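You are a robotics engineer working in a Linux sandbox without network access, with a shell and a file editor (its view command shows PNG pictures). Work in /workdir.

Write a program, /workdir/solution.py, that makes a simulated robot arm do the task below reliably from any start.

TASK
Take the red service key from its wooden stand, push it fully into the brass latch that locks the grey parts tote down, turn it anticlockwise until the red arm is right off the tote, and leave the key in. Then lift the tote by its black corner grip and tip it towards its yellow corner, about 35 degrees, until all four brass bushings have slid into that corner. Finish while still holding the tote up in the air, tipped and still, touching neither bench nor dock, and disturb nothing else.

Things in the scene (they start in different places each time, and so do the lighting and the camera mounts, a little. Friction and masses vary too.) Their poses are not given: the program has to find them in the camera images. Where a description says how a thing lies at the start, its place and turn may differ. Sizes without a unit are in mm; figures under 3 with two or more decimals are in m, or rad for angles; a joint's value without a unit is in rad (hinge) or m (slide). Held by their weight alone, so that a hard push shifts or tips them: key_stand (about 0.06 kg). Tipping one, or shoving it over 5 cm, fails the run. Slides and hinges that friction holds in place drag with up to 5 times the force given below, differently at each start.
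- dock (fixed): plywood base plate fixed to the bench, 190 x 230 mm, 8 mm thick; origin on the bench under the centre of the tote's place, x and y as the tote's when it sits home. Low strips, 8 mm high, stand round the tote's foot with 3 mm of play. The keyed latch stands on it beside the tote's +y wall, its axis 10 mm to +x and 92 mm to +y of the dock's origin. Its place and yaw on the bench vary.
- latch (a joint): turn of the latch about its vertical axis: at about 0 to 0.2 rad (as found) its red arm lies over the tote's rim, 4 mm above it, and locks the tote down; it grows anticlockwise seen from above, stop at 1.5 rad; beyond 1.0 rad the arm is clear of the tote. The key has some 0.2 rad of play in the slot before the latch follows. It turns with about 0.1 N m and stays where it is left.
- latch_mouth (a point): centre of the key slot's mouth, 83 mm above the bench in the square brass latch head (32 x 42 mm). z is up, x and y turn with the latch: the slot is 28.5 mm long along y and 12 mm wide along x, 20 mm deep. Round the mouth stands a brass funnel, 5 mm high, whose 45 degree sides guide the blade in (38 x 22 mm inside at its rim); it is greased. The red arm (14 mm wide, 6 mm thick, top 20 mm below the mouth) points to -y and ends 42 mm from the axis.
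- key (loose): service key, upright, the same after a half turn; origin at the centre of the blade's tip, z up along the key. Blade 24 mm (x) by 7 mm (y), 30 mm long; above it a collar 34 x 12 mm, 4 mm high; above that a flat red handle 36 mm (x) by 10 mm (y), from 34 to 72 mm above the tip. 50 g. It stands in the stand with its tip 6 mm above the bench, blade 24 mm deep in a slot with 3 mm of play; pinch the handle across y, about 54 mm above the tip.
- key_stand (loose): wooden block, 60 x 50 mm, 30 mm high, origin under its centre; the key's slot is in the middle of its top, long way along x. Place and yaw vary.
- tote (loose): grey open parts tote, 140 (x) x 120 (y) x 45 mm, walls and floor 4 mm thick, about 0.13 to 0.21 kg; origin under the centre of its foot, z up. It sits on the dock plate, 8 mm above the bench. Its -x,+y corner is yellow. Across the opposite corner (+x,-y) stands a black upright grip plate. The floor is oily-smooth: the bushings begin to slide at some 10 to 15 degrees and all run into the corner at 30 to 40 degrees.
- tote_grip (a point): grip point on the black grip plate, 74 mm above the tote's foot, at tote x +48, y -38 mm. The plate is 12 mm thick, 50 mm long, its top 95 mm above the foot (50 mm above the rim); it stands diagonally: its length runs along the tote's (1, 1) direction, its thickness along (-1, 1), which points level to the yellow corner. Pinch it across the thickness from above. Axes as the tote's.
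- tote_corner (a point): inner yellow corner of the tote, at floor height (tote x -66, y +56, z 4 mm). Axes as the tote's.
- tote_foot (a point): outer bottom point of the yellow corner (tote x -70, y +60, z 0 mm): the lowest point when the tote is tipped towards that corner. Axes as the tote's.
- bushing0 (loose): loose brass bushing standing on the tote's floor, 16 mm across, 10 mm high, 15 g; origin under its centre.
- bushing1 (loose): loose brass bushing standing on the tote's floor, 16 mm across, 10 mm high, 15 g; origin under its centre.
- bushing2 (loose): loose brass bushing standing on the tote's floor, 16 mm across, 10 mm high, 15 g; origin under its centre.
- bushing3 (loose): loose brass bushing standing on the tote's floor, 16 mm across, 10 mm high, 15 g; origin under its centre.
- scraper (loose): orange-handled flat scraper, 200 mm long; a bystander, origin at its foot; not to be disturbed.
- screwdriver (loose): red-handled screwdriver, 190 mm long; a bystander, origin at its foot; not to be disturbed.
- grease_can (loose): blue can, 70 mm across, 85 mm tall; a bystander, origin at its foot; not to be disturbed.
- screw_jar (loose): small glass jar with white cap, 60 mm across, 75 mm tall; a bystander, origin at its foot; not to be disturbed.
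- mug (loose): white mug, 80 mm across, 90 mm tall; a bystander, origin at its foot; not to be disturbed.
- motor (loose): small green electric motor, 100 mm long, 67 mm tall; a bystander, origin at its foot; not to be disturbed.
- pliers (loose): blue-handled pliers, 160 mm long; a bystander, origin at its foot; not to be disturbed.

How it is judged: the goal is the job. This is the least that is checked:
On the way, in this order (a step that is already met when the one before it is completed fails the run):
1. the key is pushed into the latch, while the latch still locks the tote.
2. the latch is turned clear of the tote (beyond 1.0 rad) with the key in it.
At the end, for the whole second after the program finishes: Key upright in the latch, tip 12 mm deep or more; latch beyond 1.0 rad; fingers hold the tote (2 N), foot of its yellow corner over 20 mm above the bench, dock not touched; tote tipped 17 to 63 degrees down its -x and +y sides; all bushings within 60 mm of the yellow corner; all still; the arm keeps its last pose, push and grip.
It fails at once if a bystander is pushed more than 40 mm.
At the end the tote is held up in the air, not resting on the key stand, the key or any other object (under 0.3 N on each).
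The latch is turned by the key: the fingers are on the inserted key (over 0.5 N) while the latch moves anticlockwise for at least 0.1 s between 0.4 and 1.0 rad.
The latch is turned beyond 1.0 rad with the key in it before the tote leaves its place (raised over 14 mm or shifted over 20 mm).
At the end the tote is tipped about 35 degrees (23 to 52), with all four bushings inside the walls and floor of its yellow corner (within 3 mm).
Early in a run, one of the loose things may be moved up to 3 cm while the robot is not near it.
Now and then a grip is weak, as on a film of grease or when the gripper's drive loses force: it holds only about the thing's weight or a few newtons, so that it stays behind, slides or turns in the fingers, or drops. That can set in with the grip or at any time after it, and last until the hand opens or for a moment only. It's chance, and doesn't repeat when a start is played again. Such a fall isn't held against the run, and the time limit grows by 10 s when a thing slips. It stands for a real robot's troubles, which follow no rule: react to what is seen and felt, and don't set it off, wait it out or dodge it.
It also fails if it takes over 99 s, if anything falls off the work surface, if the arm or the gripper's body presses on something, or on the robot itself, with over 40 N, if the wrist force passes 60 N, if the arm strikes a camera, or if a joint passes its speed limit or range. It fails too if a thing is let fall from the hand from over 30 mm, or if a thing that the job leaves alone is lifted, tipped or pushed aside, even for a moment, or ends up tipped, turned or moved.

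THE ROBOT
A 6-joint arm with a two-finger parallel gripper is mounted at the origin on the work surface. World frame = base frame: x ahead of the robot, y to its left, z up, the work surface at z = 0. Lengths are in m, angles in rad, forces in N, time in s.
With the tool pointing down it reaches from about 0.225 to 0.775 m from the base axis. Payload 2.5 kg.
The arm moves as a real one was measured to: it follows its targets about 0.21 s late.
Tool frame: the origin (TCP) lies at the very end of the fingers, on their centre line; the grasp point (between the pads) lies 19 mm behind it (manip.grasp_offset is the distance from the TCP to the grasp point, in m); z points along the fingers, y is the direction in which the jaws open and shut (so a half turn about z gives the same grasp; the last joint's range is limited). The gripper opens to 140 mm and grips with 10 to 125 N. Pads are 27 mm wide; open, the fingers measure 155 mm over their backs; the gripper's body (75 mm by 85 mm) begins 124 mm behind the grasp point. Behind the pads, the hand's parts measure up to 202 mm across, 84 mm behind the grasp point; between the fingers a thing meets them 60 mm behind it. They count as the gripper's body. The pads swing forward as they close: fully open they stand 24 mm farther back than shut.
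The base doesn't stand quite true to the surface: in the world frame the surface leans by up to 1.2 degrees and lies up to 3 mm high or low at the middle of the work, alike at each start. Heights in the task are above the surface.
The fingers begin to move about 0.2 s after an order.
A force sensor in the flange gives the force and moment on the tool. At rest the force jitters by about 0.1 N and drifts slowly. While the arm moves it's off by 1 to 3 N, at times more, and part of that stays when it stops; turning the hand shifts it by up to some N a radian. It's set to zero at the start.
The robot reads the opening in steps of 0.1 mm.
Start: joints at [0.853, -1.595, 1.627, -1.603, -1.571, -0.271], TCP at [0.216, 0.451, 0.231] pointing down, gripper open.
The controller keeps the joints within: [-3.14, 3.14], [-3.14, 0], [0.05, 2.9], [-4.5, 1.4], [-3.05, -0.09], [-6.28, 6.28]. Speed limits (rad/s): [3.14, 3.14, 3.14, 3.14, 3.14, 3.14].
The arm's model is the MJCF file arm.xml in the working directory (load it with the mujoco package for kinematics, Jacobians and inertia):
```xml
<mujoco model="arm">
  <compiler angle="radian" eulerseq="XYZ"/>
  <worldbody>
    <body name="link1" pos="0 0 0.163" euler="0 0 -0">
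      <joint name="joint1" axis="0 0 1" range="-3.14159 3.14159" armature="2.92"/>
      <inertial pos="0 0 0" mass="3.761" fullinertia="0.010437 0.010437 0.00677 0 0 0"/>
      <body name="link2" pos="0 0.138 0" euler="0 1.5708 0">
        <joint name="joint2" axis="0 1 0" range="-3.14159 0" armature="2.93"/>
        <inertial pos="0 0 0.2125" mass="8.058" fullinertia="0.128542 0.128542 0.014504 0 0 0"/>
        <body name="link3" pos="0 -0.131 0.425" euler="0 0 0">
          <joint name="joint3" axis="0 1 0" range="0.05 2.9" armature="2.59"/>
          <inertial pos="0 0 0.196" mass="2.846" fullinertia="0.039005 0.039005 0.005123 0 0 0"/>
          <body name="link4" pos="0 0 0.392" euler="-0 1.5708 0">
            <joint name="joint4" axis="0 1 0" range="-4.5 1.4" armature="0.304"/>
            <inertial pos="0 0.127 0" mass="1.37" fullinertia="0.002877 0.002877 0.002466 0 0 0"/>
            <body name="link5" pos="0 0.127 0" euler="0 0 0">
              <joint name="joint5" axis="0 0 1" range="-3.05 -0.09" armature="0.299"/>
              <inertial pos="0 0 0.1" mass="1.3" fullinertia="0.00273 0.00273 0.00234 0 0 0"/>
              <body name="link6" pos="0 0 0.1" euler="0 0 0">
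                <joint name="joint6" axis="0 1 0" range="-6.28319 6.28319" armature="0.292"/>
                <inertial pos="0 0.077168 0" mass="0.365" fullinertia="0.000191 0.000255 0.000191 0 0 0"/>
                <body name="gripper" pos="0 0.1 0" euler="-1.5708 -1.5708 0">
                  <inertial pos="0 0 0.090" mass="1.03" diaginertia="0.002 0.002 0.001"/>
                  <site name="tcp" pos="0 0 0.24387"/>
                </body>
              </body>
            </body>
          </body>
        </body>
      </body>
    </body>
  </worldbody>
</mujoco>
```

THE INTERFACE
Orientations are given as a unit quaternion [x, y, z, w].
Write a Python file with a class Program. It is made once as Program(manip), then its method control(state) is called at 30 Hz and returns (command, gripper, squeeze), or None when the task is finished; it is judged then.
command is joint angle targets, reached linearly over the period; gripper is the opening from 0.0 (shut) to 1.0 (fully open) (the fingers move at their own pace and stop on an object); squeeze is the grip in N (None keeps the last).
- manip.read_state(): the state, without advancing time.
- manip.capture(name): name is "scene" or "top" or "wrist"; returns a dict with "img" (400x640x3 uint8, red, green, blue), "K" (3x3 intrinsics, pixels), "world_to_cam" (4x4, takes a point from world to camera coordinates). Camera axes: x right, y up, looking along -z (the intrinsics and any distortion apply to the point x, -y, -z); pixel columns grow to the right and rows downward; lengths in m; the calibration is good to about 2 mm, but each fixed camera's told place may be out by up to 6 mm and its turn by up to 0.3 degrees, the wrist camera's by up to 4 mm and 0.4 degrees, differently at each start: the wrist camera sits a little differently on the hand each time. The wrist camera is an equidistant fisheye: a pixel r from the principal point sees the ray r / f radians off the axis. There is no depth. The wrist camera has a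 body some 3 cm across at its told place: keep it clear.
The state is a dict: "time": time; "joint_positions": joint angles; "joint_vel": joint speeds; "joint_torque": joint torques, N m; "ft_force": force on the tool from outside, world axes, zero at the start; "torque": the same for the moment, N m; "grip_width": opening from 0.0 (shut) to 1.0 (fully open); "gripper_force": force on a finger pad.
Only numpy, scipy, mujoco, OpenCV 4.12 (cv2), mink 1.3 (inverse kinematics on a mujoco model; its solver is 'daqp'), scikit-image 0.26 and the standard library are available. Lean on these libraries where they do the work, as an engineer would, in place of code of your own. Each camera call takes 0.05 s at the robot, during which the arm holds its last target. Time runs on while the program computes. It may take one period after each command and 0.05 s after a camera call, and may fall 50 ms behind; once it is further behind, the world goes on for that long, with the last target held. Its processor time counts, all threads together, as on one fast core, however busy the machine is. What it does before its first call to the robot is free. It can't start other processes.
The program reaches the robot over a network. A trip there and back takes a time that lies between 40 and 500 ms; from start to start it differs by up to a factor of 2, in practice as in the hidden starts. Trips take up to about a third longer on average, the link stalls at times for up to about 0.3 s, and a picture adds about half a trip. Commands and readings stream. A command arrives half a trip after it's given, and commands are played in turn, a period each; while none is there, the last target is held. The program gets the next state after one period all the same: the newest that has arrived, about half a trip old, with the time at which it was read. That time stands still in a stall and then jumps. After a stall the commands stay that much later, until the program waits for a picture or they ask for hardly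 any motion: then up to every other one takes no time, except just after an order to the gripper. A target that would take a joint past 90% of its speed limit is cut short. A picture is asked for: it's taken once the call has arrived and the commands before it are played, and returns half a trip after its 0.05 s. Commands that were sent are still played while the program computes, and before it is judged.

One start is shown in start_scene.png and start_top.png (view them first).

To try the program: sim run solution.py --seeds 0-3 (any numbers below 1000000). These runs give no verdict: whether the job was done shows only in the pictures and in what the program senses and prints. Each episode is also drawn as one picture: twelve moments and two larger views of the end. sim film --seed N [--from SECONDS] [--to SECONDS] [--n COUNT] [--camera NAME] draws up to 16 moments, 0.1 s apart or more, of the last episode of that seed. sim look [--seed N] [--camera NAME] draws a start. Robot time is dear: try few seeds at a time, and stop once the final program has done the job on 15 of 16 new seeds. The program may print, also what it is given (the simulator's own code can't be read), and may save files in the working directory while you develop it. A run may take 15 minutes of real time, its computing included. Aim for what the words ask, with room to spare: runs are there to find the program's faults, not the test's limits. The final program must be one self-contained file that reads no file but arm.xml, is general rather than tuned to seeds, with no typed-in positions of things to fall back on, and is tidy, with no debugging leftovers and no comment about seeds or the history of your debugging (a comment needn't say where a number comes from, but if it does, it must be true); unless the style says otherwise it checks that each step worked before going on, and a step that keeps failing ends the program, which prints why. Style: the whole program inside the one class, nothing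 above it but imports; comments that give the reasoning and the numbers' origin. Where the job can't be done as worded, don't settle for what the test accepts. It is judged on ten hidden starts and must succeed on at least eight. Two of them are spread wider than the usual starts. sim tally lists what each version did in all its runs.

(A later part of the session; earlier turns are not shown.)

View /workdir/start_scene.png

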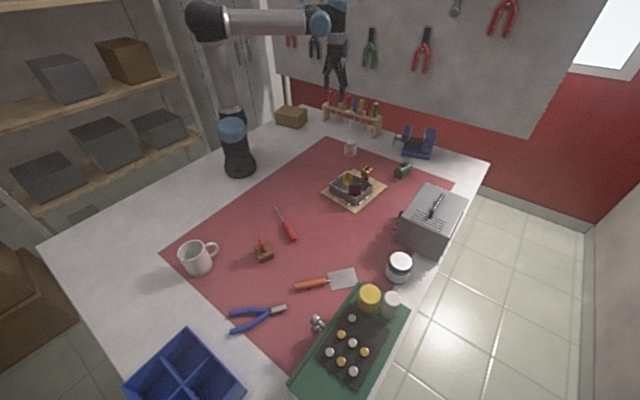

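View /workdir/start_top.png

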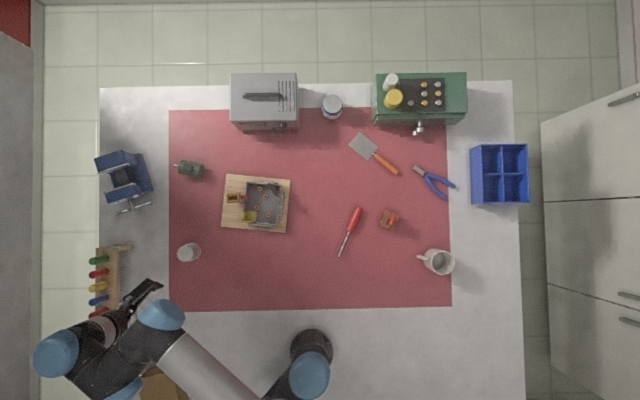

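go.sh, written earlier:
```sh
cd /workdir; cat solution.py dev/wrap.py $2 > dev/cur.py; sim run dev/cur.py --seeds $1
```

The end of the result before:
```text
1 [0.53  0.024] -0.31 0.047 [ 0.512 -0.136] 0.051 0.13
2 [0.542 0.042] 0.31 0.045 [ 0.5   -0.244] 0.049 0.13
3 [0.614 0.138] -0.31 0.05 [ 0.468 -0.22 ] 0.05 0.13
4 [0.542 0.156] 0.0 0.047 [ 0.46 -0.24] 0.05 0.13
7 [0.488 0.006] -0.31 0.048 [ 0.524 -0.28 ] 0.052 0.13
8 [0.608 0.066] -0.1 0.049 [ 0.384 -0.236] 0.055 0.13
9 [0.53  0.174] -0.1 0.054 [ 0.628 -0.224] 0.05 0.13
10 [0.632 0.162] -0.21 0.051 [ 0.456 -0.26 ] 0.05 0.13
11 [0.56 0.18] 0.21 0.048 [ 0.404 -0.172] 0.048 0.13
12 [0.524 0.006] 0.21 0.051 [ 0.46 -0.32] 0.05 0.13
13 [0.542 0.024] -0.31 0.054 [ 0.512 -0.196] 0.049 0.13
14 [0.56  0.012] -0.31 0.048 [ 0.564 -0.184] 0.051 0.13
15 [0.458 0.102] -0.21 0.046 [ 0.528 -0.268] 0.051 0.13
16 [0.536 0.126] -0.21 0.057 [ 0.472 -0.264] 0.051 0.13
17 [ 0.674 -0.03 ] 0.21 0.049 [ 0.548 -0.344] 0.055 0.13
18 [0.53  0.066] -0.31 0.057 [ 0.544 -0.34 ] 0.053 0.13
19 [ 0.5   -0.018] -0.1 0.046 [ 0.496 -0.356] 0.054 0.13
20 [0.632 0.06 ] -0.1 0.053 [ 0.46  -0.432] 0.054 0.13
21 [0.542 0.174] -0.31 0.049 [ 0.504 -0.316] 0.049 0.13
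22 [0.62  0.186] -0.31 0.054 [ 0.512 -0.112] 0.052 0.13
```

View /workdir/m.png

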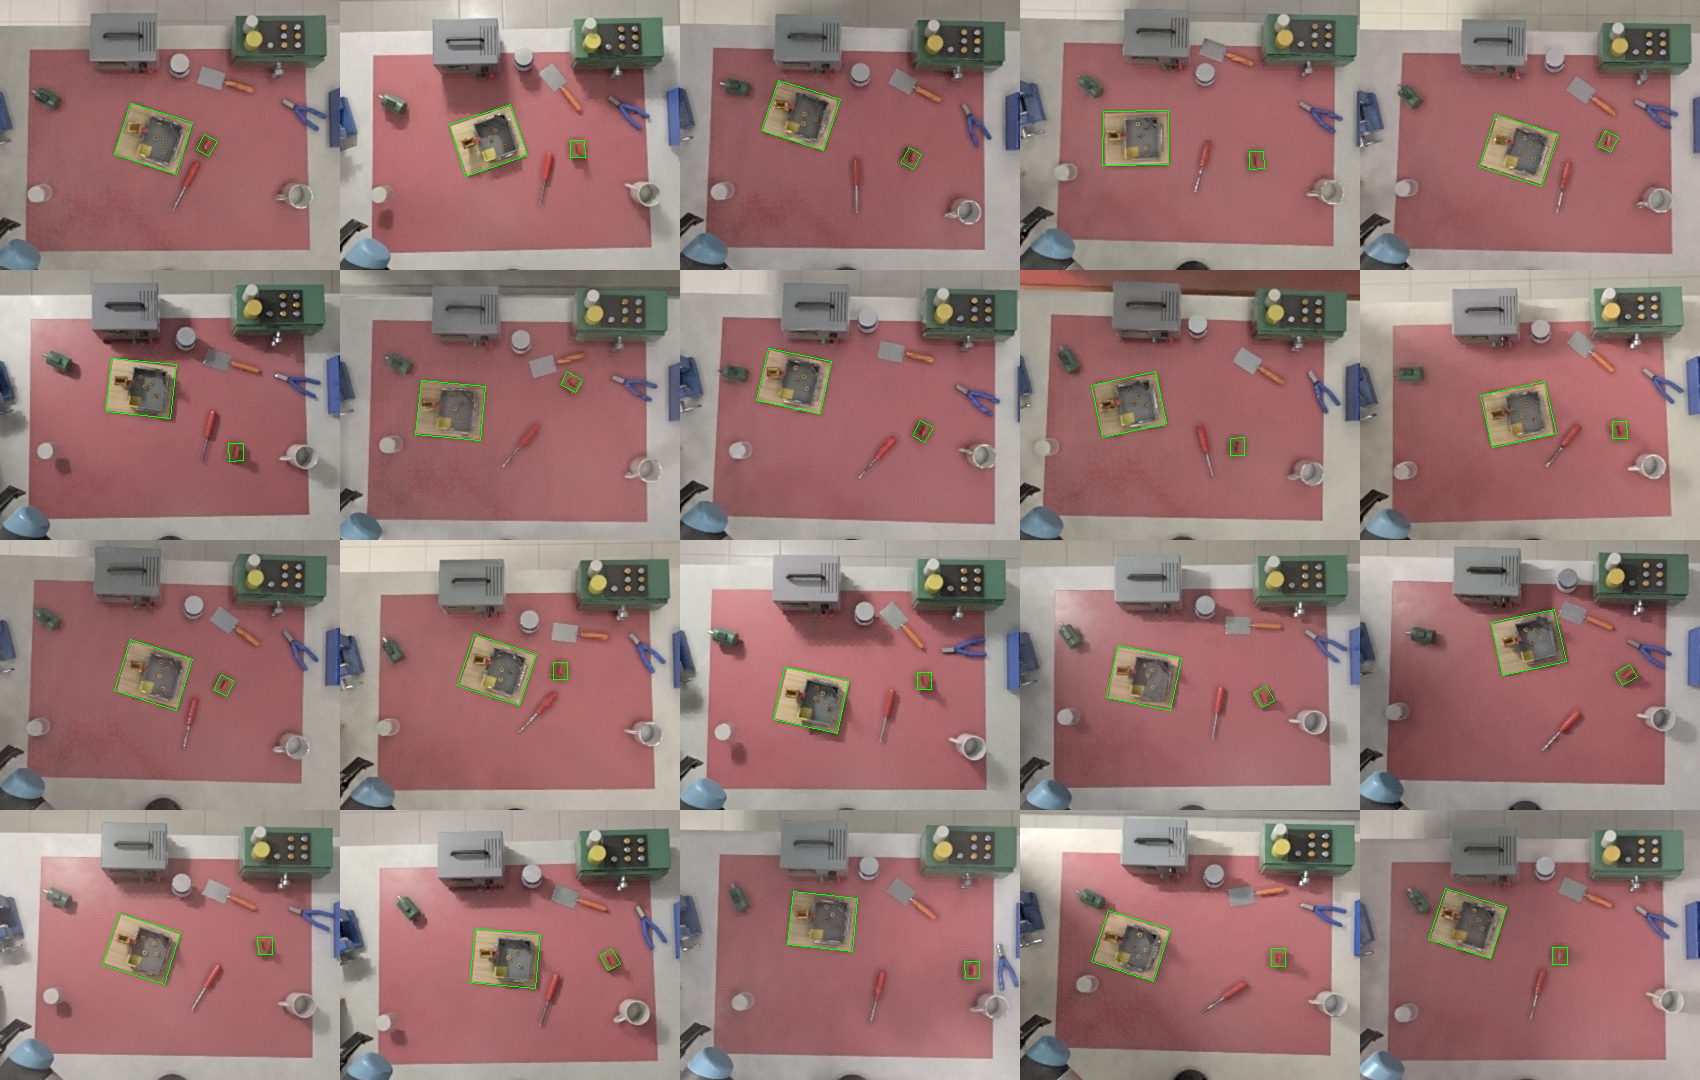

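```bash
cd /workdir; bash dev/go.sh 1
```

```text
seed 1: ran (44.44 s, 0.11 s of it while the program computed)
  peaks (forces smoothed over 0.04 s; joint_speed as a share of its limit): {'wrist_N': 8.69, 'joint_speed': 0.67}
  printed:
      0.0 s  [0.536 0.06  0.02 ] 0.04588225515671106 [ 0.492 -0.232  0.03 ] 0.048763296483478415
      7.5 s  dock [ 0.5433  0.0489 -0.0033] [ 0.0135 -0.01    0.9999] [0.7095] lens [-0.0003 -0.0068 -0.0017  0.0099  0.0053 -0.0001 -0.0002] latch 0.04790696972948896 0.6666666666666666
      9.7 s  key [ 0.4954 -0.2412  0.0004] 0.037360268649354184 [0.     0.8077]
     11.0 s  key [ 0.4967 -0.2402  0.0008] [0.1037 0.8365]
     13.3 s  0.008946 31.048296689987183
     24.6 s  [ 0.      0.0001 -0.0012] -0.0037999999999997827 [-0.1568  0.2023  4.3277]
    data/r_580516.pkl
seed 1 drawn, picture: /workdir/pics/film_3_1.png
1 run
```

View /workdir/pics/film_3_1.png

```bash
cd /workdir; cat > dev/mont.py <<'E'
import pickle,sys,cv2,numpy as np
d=pickle.load(open(sys.argv[1],'rb'));P=d['pics']
idx=eval(sys.argv[2]) if len(sys.argv)>2 else range(1,len(P))
I=[]
for i in idx:
    im=P[i]['img'][:,:,::-1].copy()
    if len(sys.argv)>3:
        u,v,h=eval(sys.argv[3]);im=cv2.resize(im[v-h:v+h,u-h:u+h],(480,480),interpolation=cv2.INTER_CUBIC)
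    else: im=im[:,80:560].copy()
    cv2.putText(im,'%d t=%.1f'%(i,P[i]['t']),(5,20),0,.6,(255,255,255),2);I.append(im)
while len(I)%4: I.append(I[0]*0)
cv2.imwrite('m.png',np.vstack([np.hstack(I[i:i+4]) for i in range(0,len(I),4)]))
E
python dev/mont.py data/r_580516.pkl
```

View /workdir/m.png

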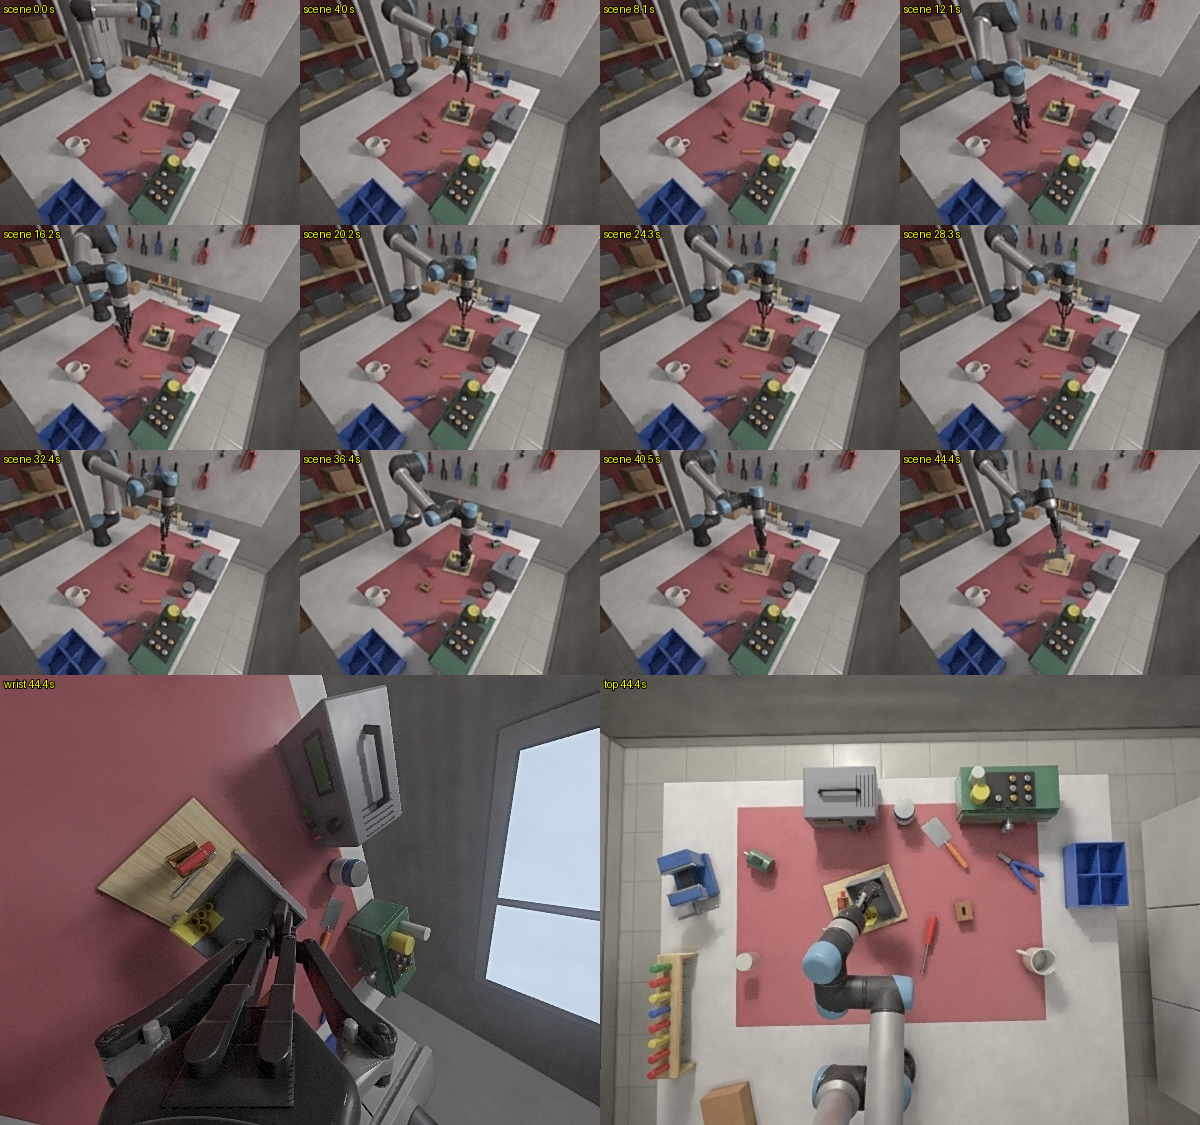

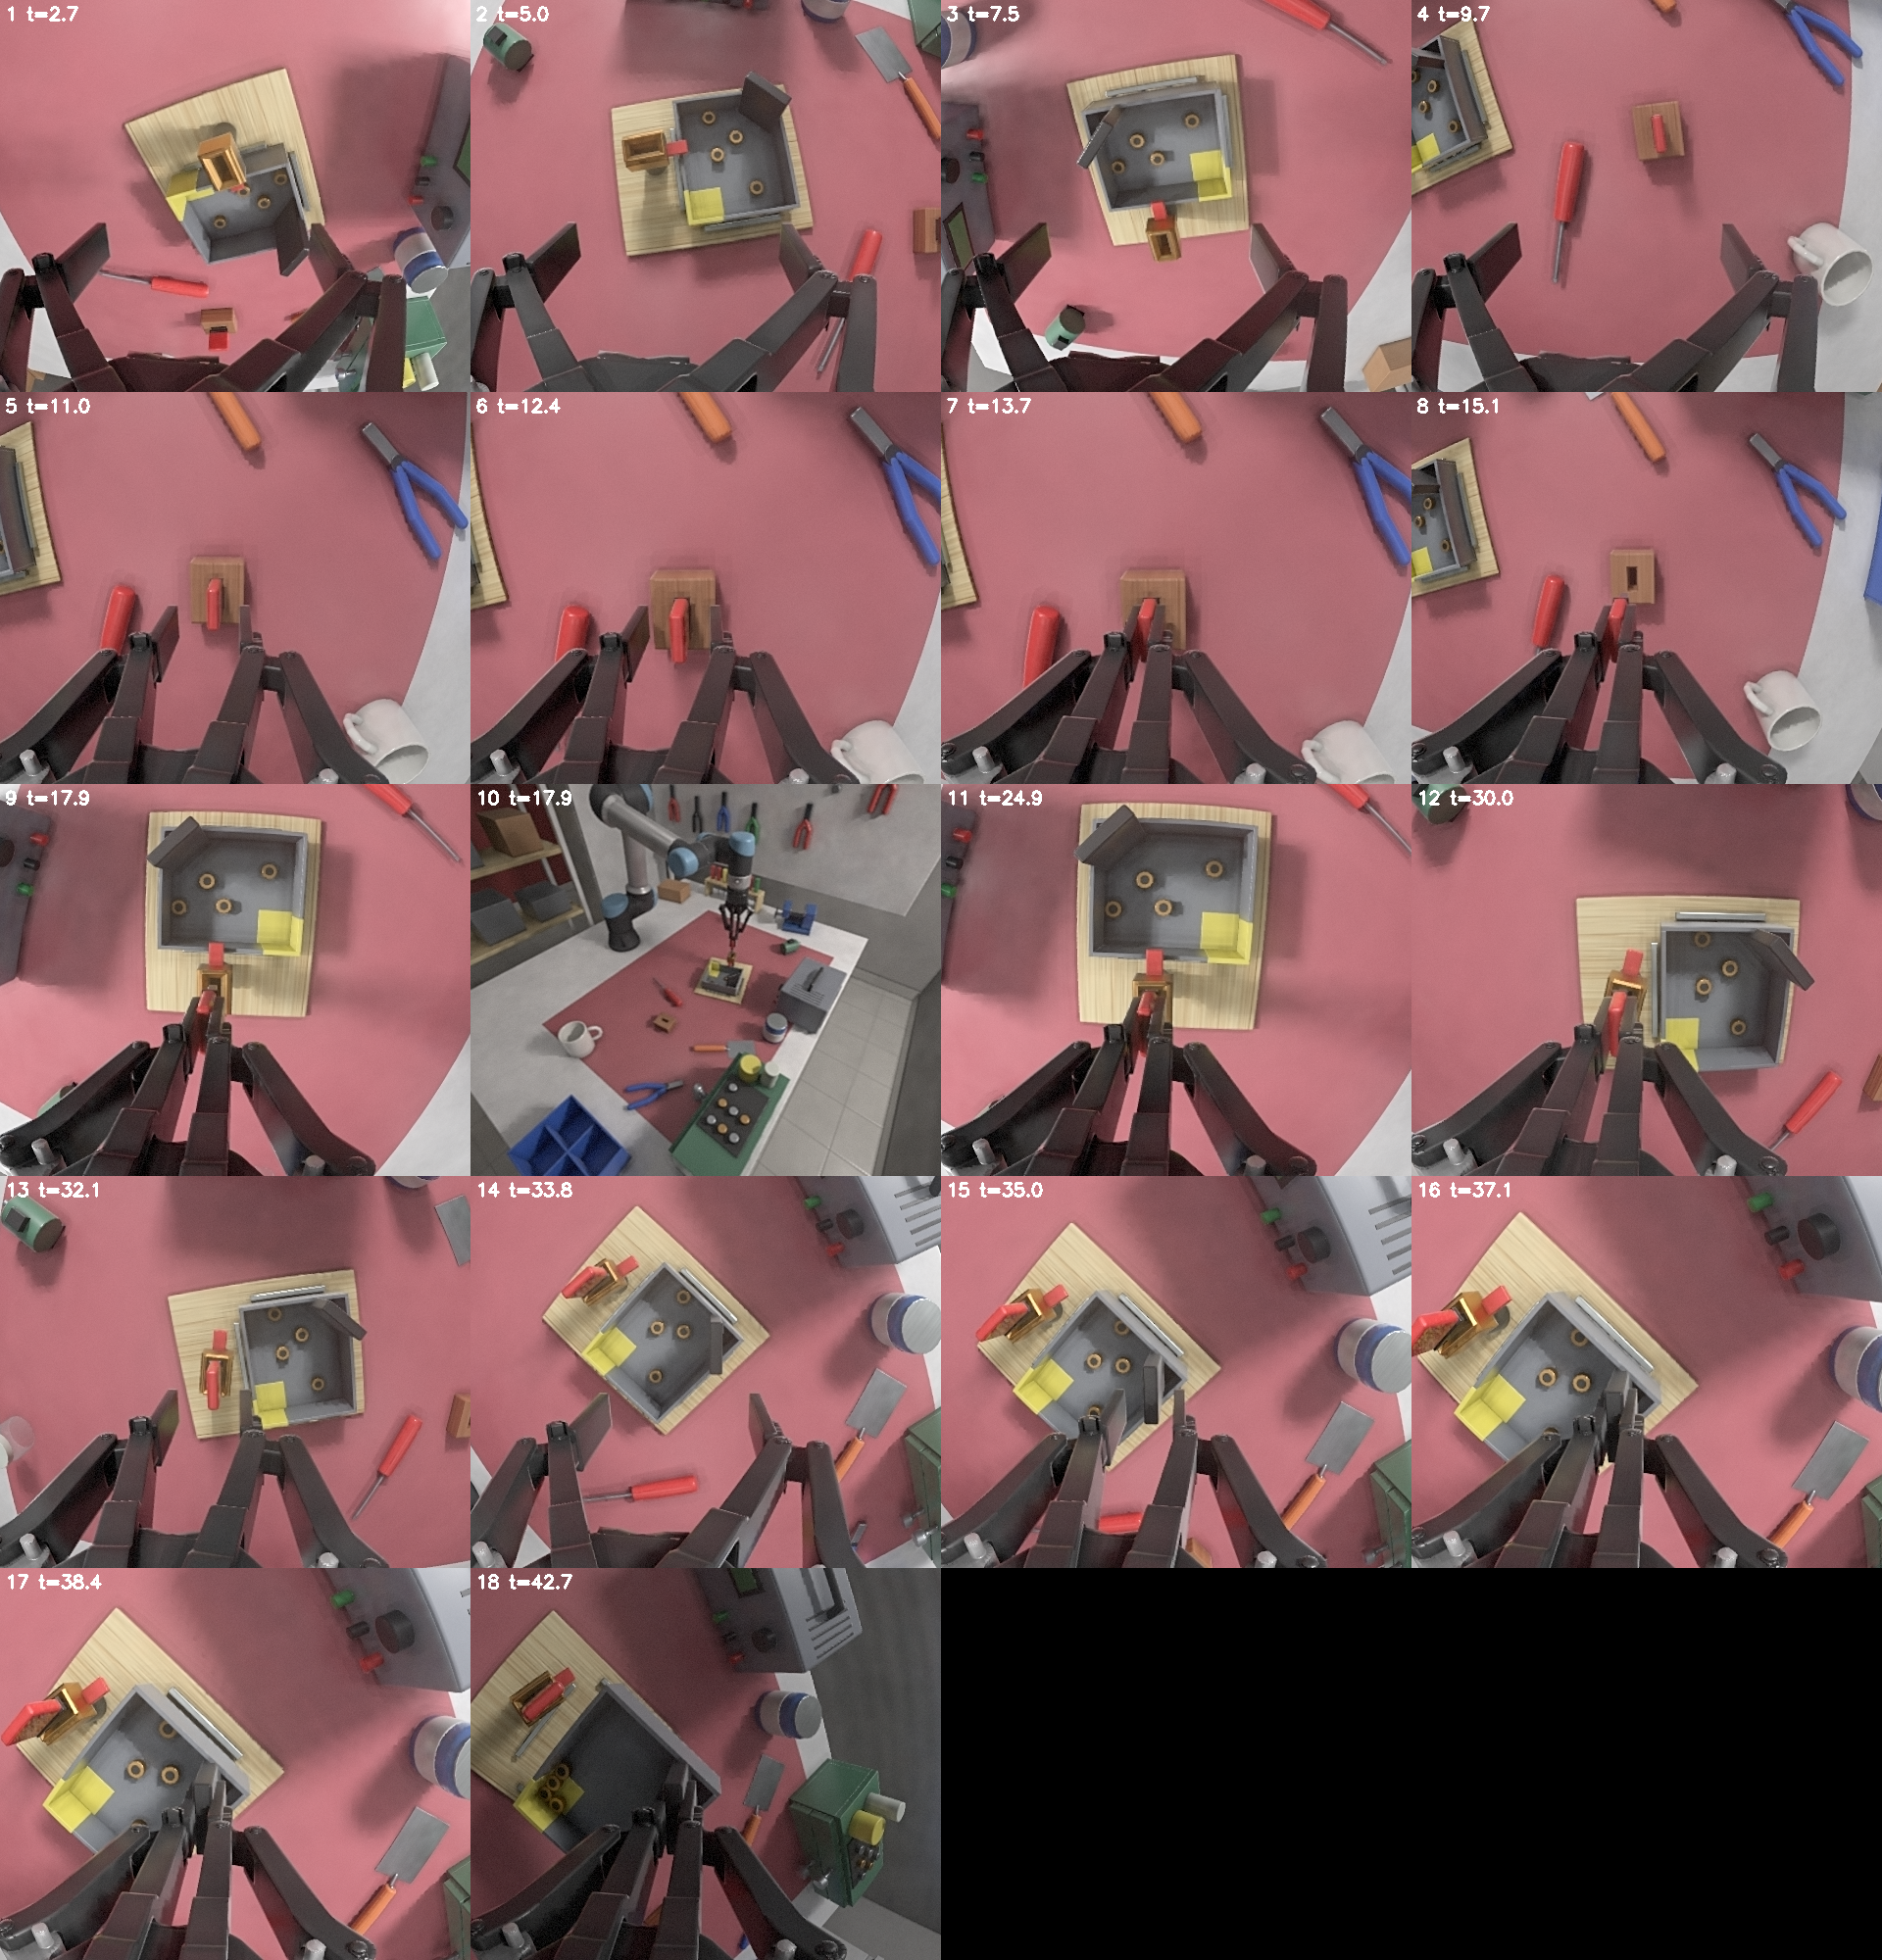

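```bash
cd /workdir; python dev/mont.py data/r_580516.pkl "[4,5,6,7,8,9,11,12]" "300,225,60"; cat > dev/tr.py <<'E'
import pickle,sys,numpy as np,cv2
np.set_printoptions(precision=2,suppress=True,linewidth=200)
d=pickle.load(open(sys.argv[1],'rb'));a,b,st=float(sys.argv[2]),float(sys.argv[3]),int(sys.argv[4])
D=np.linalg.inv(d['dock'])
for l in d['log'][::st]:
    if a<=l['time']<=b:
        h=D@l['hand'];s=D@l['sensed']
        print('%.2f'%l['time'],h[:3,3]*1e3,s[:3,3]*1e3,'yaw %.2f'%np.arctan2(s[1,0],s[0,0]),l['ft_force'],l['torque'],'w %.1f f %.1f'%(l['grip_width']*140,l['gripper_force']),l['op'],l['sq'])
print('cpu',np.percentile([l['cpu'] for l in d['log']],[50,90,100]))
E
python dev/tr.py data/r_580516.pkl 12.4 14 2;python dev/tr.py data/r_580516.pkl 17 31.5 5; python dev/tr.py data/r_580516.pkl 36 45 7
```

View /workdir/m.png

```text
12.43 [-135.31 -259.76   48.36] [-135.42 -259.76   51.18] yaw -0.21 [-6.83 -0.67  0.97] [-0.03 -0.01 -0.03] w 45.0 f 0.0 0.0 30
12.83 [-135.31 -259.76   48.36] [-135.31 -259.75   48.42] yaw -0.21 [-7.02 -0.3   0.96] [-0.02  0.01 -0.03] w 45.0 f 0.0 0.0 30
12.90 [-135.31 -259.76   48.36] [-135.31 -259.76   48.39] yaw -0.21 [-6.79 -0.03  1.03] [-0.02  0.01 -0.03] w 45.0 f 0.0 0.0 30
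12.97 [-135.31 -259.76   48.36] [-135.31 -259.75   48.37] yaw -0.21 [-6.89 -0.16  0.93] [-0.03 -0.01 -0.02] w 45.0 f 0.0 0.0 30
13.03 [-135.31 -259.76   48.36] [-135.31 -259.76   48.37] yaw -0.21 [-6.81 -0.18  1.05] [-0.03 -0.01 -0.02] w 45.0 f 0.0 0.0 30
13.10 [-135.31 -259.76   48.36] [-135.31 -259.75   48.36] yaw -0.21 [-6.82 -0.43  1.02] [-0.02 -0.   -0.03] w 45.0 f 0.0 0.0 30
13.17 [-135.31 -259.76   48.36] [-135.31 -259.76   48.36] yaw -0.21 [-6.98 -0.01  1.14] [-0.03  0.   -0.03] w 44.2 f 0.0 0.0 30
13.23 [-135.31 -259.76   48.36] [-135.31 -259.75   48.36] yaw -0.21 [-7.01 -0.32  1.07] [-0.02 -0.   -0.03] w 28.8 f 0.0 0.0 30
13.30 [-135.31 -259.76   48.36] [-135.31 -259.75   48.35] yaw -0.21 [-7.19 -0.91  0.99] [-0.49  0.05 -0.01] w 12.2 f 0.8 0.0 30
13.37 [-135.31 -259.76   48.36] [-135.26 -259.85   48.46] yaw -0.21 [-6.29 -0.43  2.  ] [-0.06 -0.03 -0.02] w 8.9 f 31.2 0.0 30
13.43 [-135.31 -259.76   48.36] [-135.26 -259.84   48.45] yaw -0.21 [-6.39 -0.48  1.68] [-0.08 -0.02 -0.02] w 8.9 f 31.2 0.0 30
13.50 [-135.31 -259.76   48.36] [-135.26 -259.84   48.46] yaw -0.21 [-6.62 -0.57  1.98] [-0.07 -0.03 -0.02] w 8.9 f 31.2 0.0 30
13.57 [-135.31 -259.76   48.36] [-135.27 -259.85   48.46] yaw -0.21 [-6.49 -0.51  1.97] [-0.07 -0.03 -0.02] w 8.9 f 31.2 0.0 30
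13.63 [-135.31 -259.76   48.36] [-135.26 -259.84   48.46] yaw -0.21 [-6.66 -0.71  1.8 ] [-0.07 -0.02 -0.03] w 8.9 f 31.2 0.0 30
cpu [0.   0.   0.15]
17.12 [  9.99  91.98 175.  ] [ -8.3   44.49 174.83] yaw -1.35 [-11.51   6.69  -0.23] [ 0.13  0.03 -0.16] w 8.9 f 31.1 0.0 30
17.29 [ 10.    92.   167.02] [  2.94  73.5  174.92] yaw -1.45 [-10.95   5.98  -0.93] [ 0.14  0.03 -0.19] w 8.9 f 31.1 0.0 30
17.46 [ 10.    92.   140.93] [  8.06  86.95 174.94] yaw -1.50 [-10.75   6.85   0.41] [ 0.08  0.03 -0.18] w 8.9 f 31.1 0.0 30
17.62 [ 10.  92. 137.] [  9.72  90.83 171.64] yaw -1.52 [-11.67   7.02   0.8 ] [ 0.02  0.03 -0.18] w 8.9 f 31.1 0.0 10
17.79 [ 10.  92. 137.] [ 10.1   91.7  154.41] yaw -1.52 [-10.76   6.89  -0.05] [ 0.01  0.04 -0.17] w 8.9 f 31.1 0.0 10
18.64 [ 10.   92.  136.8] [  9.97  92.01 136.96] yaw -1.52 [-10.97   6.08   0.56] [-0.    0.01 -0.18] w 8.9 f 31.1 0.0 10
18.81 [ 10.   92.  135.8] [  9.97  92.01 136.95] yaw -1.52 [-11.03   6.11   0.35] [-0.01  0.03 -0.18] w 8.9 f 31.1 0.0 10
18.98 [ 10.   92.  134.8] [  9.98  92.   136.86] yaw -1.52 [-11.06   5.94   0.59] [-0.    0.03 -0.17] w 8.9 f 31.1 0.0 10
19.14 [ 10.   92.  133.8] [  9.98  92.   136.23] yaw -1.52 [-11.04   5.87   0.44] [-0.01  0.04 -0.17] w 8.9 f 31.1 0.0 10
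19.31 [ 10.   92.  132.8] [  9.97  92.01 135.31] yaw -1.52 [-10.42   6.26   0.13] [-0.    0.04 -0.16] w 8.9 f 31.1 0.0 10
19.47 [ 10.   92.  131.8] [  9.97  92.01 134.38] yaw -1.52 [-10.87   5.99   0.  ] [ 0.01  0.03 -0.16] w 8.9 f 31.1 0.0 10
19.63 [ 10.   92.  130.8] [  9.97  92.   133.38] yaw -1.52 [-11.22   6.49  -0.14] [-0.01  0.04 -0.18] w 8.9 f 31.1 0.0 10
19.81 [ 10.   92.  129.8] [  9.97  92.01 132.33] yaw -1.52 [-11.37   5.91  -0.03] [ 0.    0.05 -0.18] w 8.9 f 31.1 0.0 10
19.98 [ 10.   92.  128.8] [  9.97  92.01 131.33] yaw -1.52 [-11.37   6.19  -0.04] [-0.01  0.04 -0.19] w 8.9 f 31.1 0.0 10
20.13 [ 10.   92.  127.8] [  9.97  92.   130.39] yaw -1.52 [-11.4    6.72  -0.09] [ 0.01  0.04 -0.18] w 8.9 f 31.1 0.0 10
20.31 [ 10.   92.  126.8] [  9.97  92.01 129.33] yaw -1.52 [-11.22   6.7   -0.64] [ 0.01  0.04 -0.17] w 8.9 f 31.1 0.0 10
20.48 [ 10.   92.  125.8] [  9.97  92.01 128.36] yaw -1.52 [-10.83   6.67  -0.51] [ 0.01  0.04 -0.16] w 8.9 f 31.1 0.0 10
20.64 [ 10.   92.  124.8] [  9.97  92.01 127.37] yaw -1.52 [-11.01   6.21   0.33] [-0.01  0.03 -0.16] w 8.9 f 31.1 0.0 10
20.81 [ 10.   92.  123.8] [  9.97  92.01 126.38] yaw -1.52 [-11.25   5.83   0.65] [-0.01  0.03 -0.18] w 8.9 f 31.1 0.0 10
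20.98 [ 10.   92.  122.8] [  9.97  92.01 125.38] yaw -1.52 [-10.84   6.5    0.2 ] [-0.    0.05 -0.17] w 8.9 f 31.1 0.0 10
21.14 [ 10.   92.  121.8] [  9.97  92.01 124.38] yaw -1.52 [-11.03   6.12  -0.33] [-0.    0.03 -0.17] w 8.9 f 31.1 0.0 10
21.30 [ 10.   92.  120.8] [  9.97  92.01 123.43] yaw -1.52 [-10.91   6.95   0.08] [ 0.    0.03 -0.18] w 8.9 f 31.1 0.0 10
21.48 [ 10.   92.  119.8] [  9.97  92.01 122.38] yaw -1.52 [-11.25   7.04   0.51] [ 0.    0.04 -0.19] w 8.9 f 31.0 0.0 10
21.63 [ 10.   92.  118.8] [  9.97  92.01 121.44] yaw -1.52 [-10.88   6.62   0.49] [ 0.    0.04 -0.19] w 9.1 f 27.2 0.0 10
21.80 [ 10.   92.  117.8] [  9.97  92.01 120.43] yaw -1.52 [-10.77   7.03   0.47] [ 0.    0.03 -0.17] w 9.1 f 27.2 0.0 10
21.97 [ 10.   92.  116.8] [  9.97  92.01 119.43] yaw -1.52 [-11.65   6.76  -0.22] [ 0.    0.04 -0.18] w 9.1 f 27.2 0.0 10
22.14 [ 10.   92.  115.8] [  9.96  92.01 118.38] yaw -1.52 [-11.03   7.    -0.22] [ 0.01  0.04 -0.18] w 9.1 f 27.2 0.0 10
22.30 [ 10.   92.  114.8] [  9.97  92.01 117.43] yaw -1.52 [-10.95   6.7    0.5 ] [-0.01  0.03 -0.17] w 9.1 f 27.2 0.0 10
22.48 [ 10.   92.  113.8] [  9.96  92.01 116.38] yaw -1.52 [-10.84   6.97   0.26] [-0.    0.05 -0.18] w 9.1 f 27.2 0.0 10
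22.63 [ 10.   92.  112.8] [  9.97  92.01 115.43] yaw -1.52 [-11.54   6.92   0.48] [-0.    0.04 -0.18] w 9.1 f 27.2 0.0 10
22.81 [ 10.   92.  111.8] [  9.97  92.01 114.38] yaw -1.52 [-10.71   7.11   0.43] [ 0.01  0.04 -0.17] w 9.1 f 27.2 0.0 10
22.97 [ 10.   92.  110.8] [  9.97  92.01 113.44] yaw -1.52 [-11.02   7.43   0.48] [-0.01  0.03 -0.18] w 9.1 f 27.2 0.0 10
23.14 [ 10.   92.  109.8] [  9.97  92.01 112.38] yaw -1.52 [-11.19   7.31   0.63] [-0.    0.04 -0.17] w 9.1 f 27.2 0.0 10
23.31 [ 10.   92.  108.8] [  9.97  92.01 111.38] yaw -1.52 [-10.84   6.63   0.44] [-0.    0.03 -0.18] w 9.1 f 27.2 0.0 10
23.48 [ 10.   92.  107.8] [  9.97  92.01 110.39] yaw -1.52 [-10.87   7.05   0.28] [ 0.    0.02 -0.17] w 9.1 f 27.2 0.0 10
23.64 [ 10.   92.  106.8] [  9.97  92.01 109.38] yaw -1.52 [-11.11   6.99   0.21] [-0.    0.03 -0.18] w 9.1 f 27.2 0.0 10
23.81 [ 10.   92.  105.8] [  9.97  92.02 108.38] yaw -1.52 [-10.77   6.5    0.15] [ 0.01  0.04 -0.17] w 9.1 f 27.2 0.0 10
23.98 [ 10.   92.  104.8] [  9.97  92.01 107.38] yaw -1.52 [-10.61   7.02  -0.11] [ 0.01  0.05 -0.16] w 9.1 f 27.2 0.0 10
24.14 [ 10.   92.  103.8] [  9.97  92.01 106.39] yaw -1.52 [-11.45   7.01  -0.18] [-0.    0.04 -0.19] w 9.1 f 27.2 0.0 10
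24.31 [ 10.   92.  102.8] [  9.97  92.02 105.38] yaw -1.52 [-11.34   6.86   0.23] [-0.01  0.03 -0.18] w 9.1 f 27.2 0.0 10
24.48 [ 10.   92.  101.8] [  9.96  92.02 104.38] yaw -1.52 [-11.34   6.78  -0.25] [ 0.    0.04 -0.17] w 9.1 f 27.2 0.0 10
24.64 [ 10.   92.  101.2] [ 10.11  91.99 103.62] yaw -1.52 [-11.36   7.03   3.31] [ 0.02  0.3  -0.17] w 9.1 f 27.2 0.0 10
24.81 [ 10.   92.  101.2] [ 10.11  91.97 102.66] yaw -1.52 [-11.47   6.87   3.92] [-0.04  0.28 -0.17] w 9.1 f 27.2 0.0 10
25.32 [ 10.    92.   101.34] [ 10.11  91.94 101.45] yaw -1.52 [-11.13   6.81   3.99] [-0.08  0.28 -0.16] w 9.1 f 27.2 0.0 10
25.48 [ 10.   92.  102.2] [ 10.11  91.94 101.44] yaw -1.52 [-11.33   6.62   3.78] [-0.08  0.28 -0.16] w 9.1 f 27.2 0.0 10
25.65 [ 10.   92.  102.2] [ 10.1   91.95 101.47] yaw -1.52 [-10.83   6.88   2.24] [-0.07  0.13 -0.16] w 9.1 f 27.0 0.0 80
25.82 [ 10.   92.  102.2] [  9.97  92.01 101.78] yaw -1.52 [-10.79   7.2    0.19] [-0.01  0.03 -0.17] w 9.1 f 26.8 0.0 80
25.98 [ 10.   92.  102.2] [  9.97  92.   102.07] yaw -1.52 [-10.59   7.22  -0.04] [ 0.    0.02 -0.16] w 9.1 f 26.8 0.0 80
26.15 [ 10.   92.  102.2] [  9.97  92.01 102.14] yaw -1.52 [-10.68   7.09  -0.27] [ 0.01  0.03 -0.17] w 9.1 f 26.8 0.0 80
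26.32 [ 10.   92.  102.2] [  9.97  92.01 102.15] yaw -1.52 [-10.6    6.92  -0.1 ] [ 0.01  0.04 -0.17] w 9.1 f 26.8 0.0 80
26.48 [ 10.   92.  102.2] [  9.96  92.01 102.15] yaw -1.52 [-10.53   6.97   0.04] [ 0.01  0.03 -0.17] w 9.1 f 26.8 0.0 80
26.64 [ 10.   92.  102.2] [  9.97  92.01 102.16] yaw -1.52 [-10.69   6.95  -0.17] [ 0.01  0.02 -0.16] w 9.1 f 26.8 0.0 80
26.82 [ 10.   92.  102.2] [  9.97  92.01 102.16] yaw -1.52 [-10.55   6.84  -0.23] [ 0.01  0.03 -0.17] w 9.1 f 26.8 0.0 80
26.98 [ 10.   92.  102.2] [  9.97  92.01 102.16] yaw -1.52 [-10.69   6.95  -0.08] [ 0.    0.04 -0.18] w 9.1 f 26.8 0.0 80
27.15 [ 10.   92.  102.2] [  9.97  92.01 102.16] yaw -1.52 [-10.78   6.81  -0.21] [ 0.01  0.04 -0.17] w 9.1 f 26.8 0.0 80
27.32 [ 10.   92.  102.2] [  9.97  92.01 102.16] yaw -1.52 [-10.55   6.86  -0.21] [ 0.01  0.03 -0.16] w 9.1 f 26.8 0.0 80
27.48 [ 10.   92.  102.2] [  9.97  92.01 102.16] yaw -1.52 [-10.58   6.92  -0.22] [ 0.    0.03 -0.17] w 9.1 f 26.8 0.0 80
27.65 [ 10.   92.  102.2] [  9.97  92.01 102.16] yaw -1.52 [-10.74   6.88  -0.53] [ 0.01  0.04 -0.17] w 9.1 f 26.8 0.0 80
27.82 [ 10.   92.  102.2] [  9.97  92.02 102.16] yaw -1.52 [-10.63   6.91  -0.15] [ 0.02  0.03 -0.17] w 9.1 f 26.8 0.0 80
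27.98 [ 10.   92.  102.2] [  9.97  92.01 102.16] yaw -1.52 [-10.68   6.92  -0.28] [ 0.    0.03 -0.17] w 9.1 f 26.8 0.0 80
28.15 [ 10.   92.  102.2] [  9.97  92.01 102.16] yaw -1.50 [-10.61   7.    -0.15] [ 0.02  0.03 -0.17] w 9.1 f 26.8 0.0 80
28.32 [ 10.   92.  102.2] [  9.96  92.01 102.15] yaw -1.44 [-10.75   5.89  -0.1 ] [ 0.    0.03 -0.17] w 9.1 f 26.8 0.0 80
28.48 [ 10.   92.  102.2] [  9.96  92.   102.16] yaw -1.33 [-11.3    5.23   0.3 ] [-0.12  0.21 -0.16] w 9.1 f 26.8 0.0 80
28.65 [ 10.   92.  102.2] [  9.96  91.98 102.14] yaw -1.17 [-11.19   3.57  -0.08] [ 0.   -0.04 -0.39] w 9.1 f 26.8 0.0 80
28.82 [ 10.   92.  102.2] [ 10.04  92.03 102.15] yaw -0.98 [-9.36  4.11 -1.2 ] [ 0.22 -0.27 -0.37] w 9.1 f 26.7 0.0 80
28.98 [ 10.   92.  102.2] [ 10.13  92.1  102.17] yaw -0.77 [-8.39  3.15 -0.83] [ 0.45 -0.47 -0.36] w 9.1 f 26.7 0.0 80
29.15 [ 10.   92.  102.2] [ 10.19  92.2  102.2 ] yaw -0.56 [-6.8   2.8  -1.03] [ 0.75 -0.54 -0.33] w 9.1 f 26.7 0.0 80
29.32 [ 10.   92.  102.2] [ 10.24  92.31 102.23] yaw -0.37 [-6.62  1.93 -0.6 ] [ 1.   -0.46 -0.32] w 9.1 f 26.7 0.0 80
29.48 [ 10.   92.  102.2] [ 10.25  92.41 102.25] yaw -0.21 [-5.51  3.19  0.44] [ 1.18 -0.35 -0.29] w 9.1 f 26.7 0.0 80
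29.65 [ 10.   92.  102.2] [ 10.24  92.46 102.27] yaw -0.10 [-5.13  2.5   0.32] [ 1.29 -0.25 -0.29] w 9.1 f 26.8 0.0 80
29.82 [ 10.   92.  102.2] [ 10.23  92.49 102.27] yaw -0.04 [-5.04  2.65  0.13] [ 1.33 -0.17 -0.28] w 9.1 f 26.8 0.0 80
29.98 [ 10.   92.  102.2] [ 10.23  92.51 102.28] yaw -0.02 [-4.63  2.81  0.49] [ 1.34 -0.13 -0.27] w 9.1 f 26.8 0.0 80
30.50 [ 10.   92.  102.2] [ 10.23  92.51 102.28] yaw -0.01 [-4.93  3.3   0.84] [ 1.35 -0.14 -0.27] w 9.1 f 26.8 0.0 80
30.67 [ 10.   92.  102.2] [ 10.22  92.51 102.27] yaw -0.01 [-4.97  3.37  0.64] [ 1.32 -0.11 -0.24] w 9.1 f 26.8 0.0 80
30.83 [ 10.   92.  102.2] [ 10.08  92.35 102.21] yaw -0.06 [-5.2   0.27  0.48] [ 0.62 -0.02 -0.04] w 9.1 f 26.8 0.045 80
30.99 [ 10.   92.  102.2] [  9.98  92.04 102.16] yaw -0.12 [-5.57 -1.48 -0.39] [-0.02  0.01 -0.02] w 9.1 f 26.8 0.045 80
31.17 [ 10.   92.  102.2] [ 10.    92.   102.19] yaw -0.15 [-6.5  -0.7   0.13] [-0.03  0.01 -0.02] w 25.3 f 0.0 0.045 80
31.33 [ 10.    92.   110.73] [ 10.   92.  102.2] yaw -0.16 [-6.49 -1.03 -0.22] [-0.03  0.01 -0.04] w 45.0 f 0.0 0.045 80
31.50 [ 10.    92.   149.98] [ 10.    92.   102.21] yaw -0.16 [-6.72 -1.39  0.36] [-0.03  0.01 -0.03] w 45.0 f 0.0 0.045 80
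cpu [0.   0.   0.15]
36.08 [ 48.   -38.    63.27] [ 48.23 -38.11 102.32] yaw 0.79 [-0.6   0.4   0.18] [-0.02 -0.02  0.01] w 36.1 f 0.0 0.036 80
36.33 [ 48. -38.  63.] [ 48.06 -38.04  75.76] yaw 0.79 [ 0.42 -0.75 -0.48] [-0.02 -0.03 -0.01] w 36.1 f 0.0 0.0 80
36.56 [ 48. -38.  63.] [ 47.95 -37.97  64.84] yaw 0.79 [ 0.43  0.43 -0.56] [-0.02 -0.02  0.  ] w 36.1 f 0.0 0.0 80
36.79 [ 48. -38.  63.] [ 48.19 -38.01  63.62] yaw 0.79 [-2.24  0.63  7.03] [ 0.24  0.67 -0.02] w 9.9 f 78.7 0.0 80
37.02 [ 48. -38.  63.] [ 48.21 -38.01  63.61] yaw 0.79 [-2.66  0.67  8.55] [ 0.25  0.88 -0.01] w 9.9 f 78.9 0.0 80
37.60 [ 48.   -38.    68.29] [ 48.22 -38.01  63.61] yaw 0.79 [-2.6   0.77  8.6 ] [ 0.25  0.9  -0.02] w 9.9 f 79.0 0.0 80
37.83 [ 48.   -38.    80.64] [ 48.05 -37.99  63.81] yaw 0.79 [ 0.11 -0.11 -1.56] [-0.07 -0.11 -0.  ] w 9.9 f 77.8 0.0 80
38.07 [ 48. -38.  83.] [ 47.88 -37.97  70.73] yaw 0.79 [-0.03  0.52 -2.69] [-0.07 -0.11  0.  ] w 9.9 f 77.8 0.0 80
38.30 [ 48. -38.  83.] [ 47.99 -38.    80.08] yaw 0.79 [ 0.67 -0.44 -2.28] [-0.08 -0.11 -0.02] w 9.9 f 77.8 0.0 80
38.88 [ 47.88 -37.94  83.37] [ 47.91 -37.96  82.81] yaw 0.79 [ 0.63 -0.1  -1.99] [-0.07 -0.13  0.  ] w 9.9 f 77.8 0.0 80
39.11 [ 46.95 -37.44  86.24] [ 47.9  -37.95  82.86] yaw 0.79 [ 0.6   0.32 -1.94] [-0.07 -0.11 -0.01] w 9.9 f 77.8 0.0 80
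39.34 [ 44.7  -36.26  93.11] [ 47.63 -37.83  83.68] yaw 0.79 [ 0.44  0.6  -2.4 ] [-0.07 -0.12  0.01] w 9.9 f 77.8 0.0 80
39.58 [ 41.12 -34.36 104.1 ] [ 46.5  -37.24  87.17] yaw 0.79 [ 0.48  0.44 -2.55] [-0.03 -0.07 -0.01] w 9.9 f 77.8 0.0 80
39.81 [ 36.49 -31.91 118.3 ] [ 44.11 -35.99  94.59] yaw 0.79 [ 0.35  1.26 -1.71] [0.01 0.04 0.01] w 9.9 f 77.8 0.0 80
40.03 [ 31.33 -29.19 134.12] [ 40.62 -34.12 105.44] yaw 0.79 [ 0.5  -0.38 -1.72] [0.1  0.23 0.01] w 9.9 f 77.8 0.0 80
40.27 [ 26.27 -26.51 149.66] [ 37.14 -32.29 116.09] yaw 0.79 [-0.03  0.58 -1.92] [0.17 0.35 0.01] w 9.9 f 77.8 0.0 80
40.51 [ 21.89 -24.19 163.08] [ 32.57 -29.83 130.29] yaw 0.79 [-1.04  1.38 -1.23] [0.28 0.54 0.04] w 9.9 f 77.8 0.0 80
40.73 [ 18.67 -22.49 172.95] [ 27.77 -27.24 145.11] yaw 0.79 [-2.05  0.91 -1.07] [0.4  0.74 0.04] w 9.9 f 77.9 0.0 80
40.98 [ 16.83 -21.51 178.61] [ 23.04 -24.73 159.44] yaw 0.79 [-1.92  1.42  0.81] [0.5  0.95 0.03] w 9.9 f 78.0 0.0 80
41.20 [ 16.2  -21.18 180.55] [ 19.6  -22.91 169.79] yaw 0.79 [-2.88  1.57  0.61] [0.58 1.08 0.06] w 9.9 f 78.0 0.0 80
41.44 [ 16.16 -21.16 180.66] [ 17.25 -21.68 176.76] yaw 0.79 [-3.72  1.87  1.27] [0.63 1.16 0.07] w 9.9 f 78.1 0.0 80
41.67 [ 16.16 -21.16 180.66] [ 16.28 -21.18 179.63] yaw 0.79 [-3.77  1.87  0.62] [0.64 1.2  0.06] w 9.9 f 78.1 0.0 80
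41.90 [ 16.16 -21.16 180.66] [ 16.07 -21.09 180.26] yaw 0.79 [-3.61  1.65  0.81] [0.65 1.19 0.05] w 9.9 f 78.1 0.0 80
42.14 [ 16.16 -21.16 180.66] [ 16.04 -21.08 180.35] yaw 0.79 [-3.59  1.8   0.99] [0.65 1.2  0.07] w 9.9 f 78.1 0.0 80
42.37 [ 16.16 -21.16 180.66] [ 16.04 -21.09 180.36] yaw 0.79 [-3.55  1.94  0.89] [0.64 1.2  0.07] w 9.9 f 78.1 0.0 80
42.61 [ 16.16 -21.16 180.66] [ 16.04 -21.09 180.37] yaw 0.79 [-3.65  1.87  0.95] [0.65 1.18 0.06] w 9.9 f 78.1 0.0 80
cpu [0.   0.   0.15]
```

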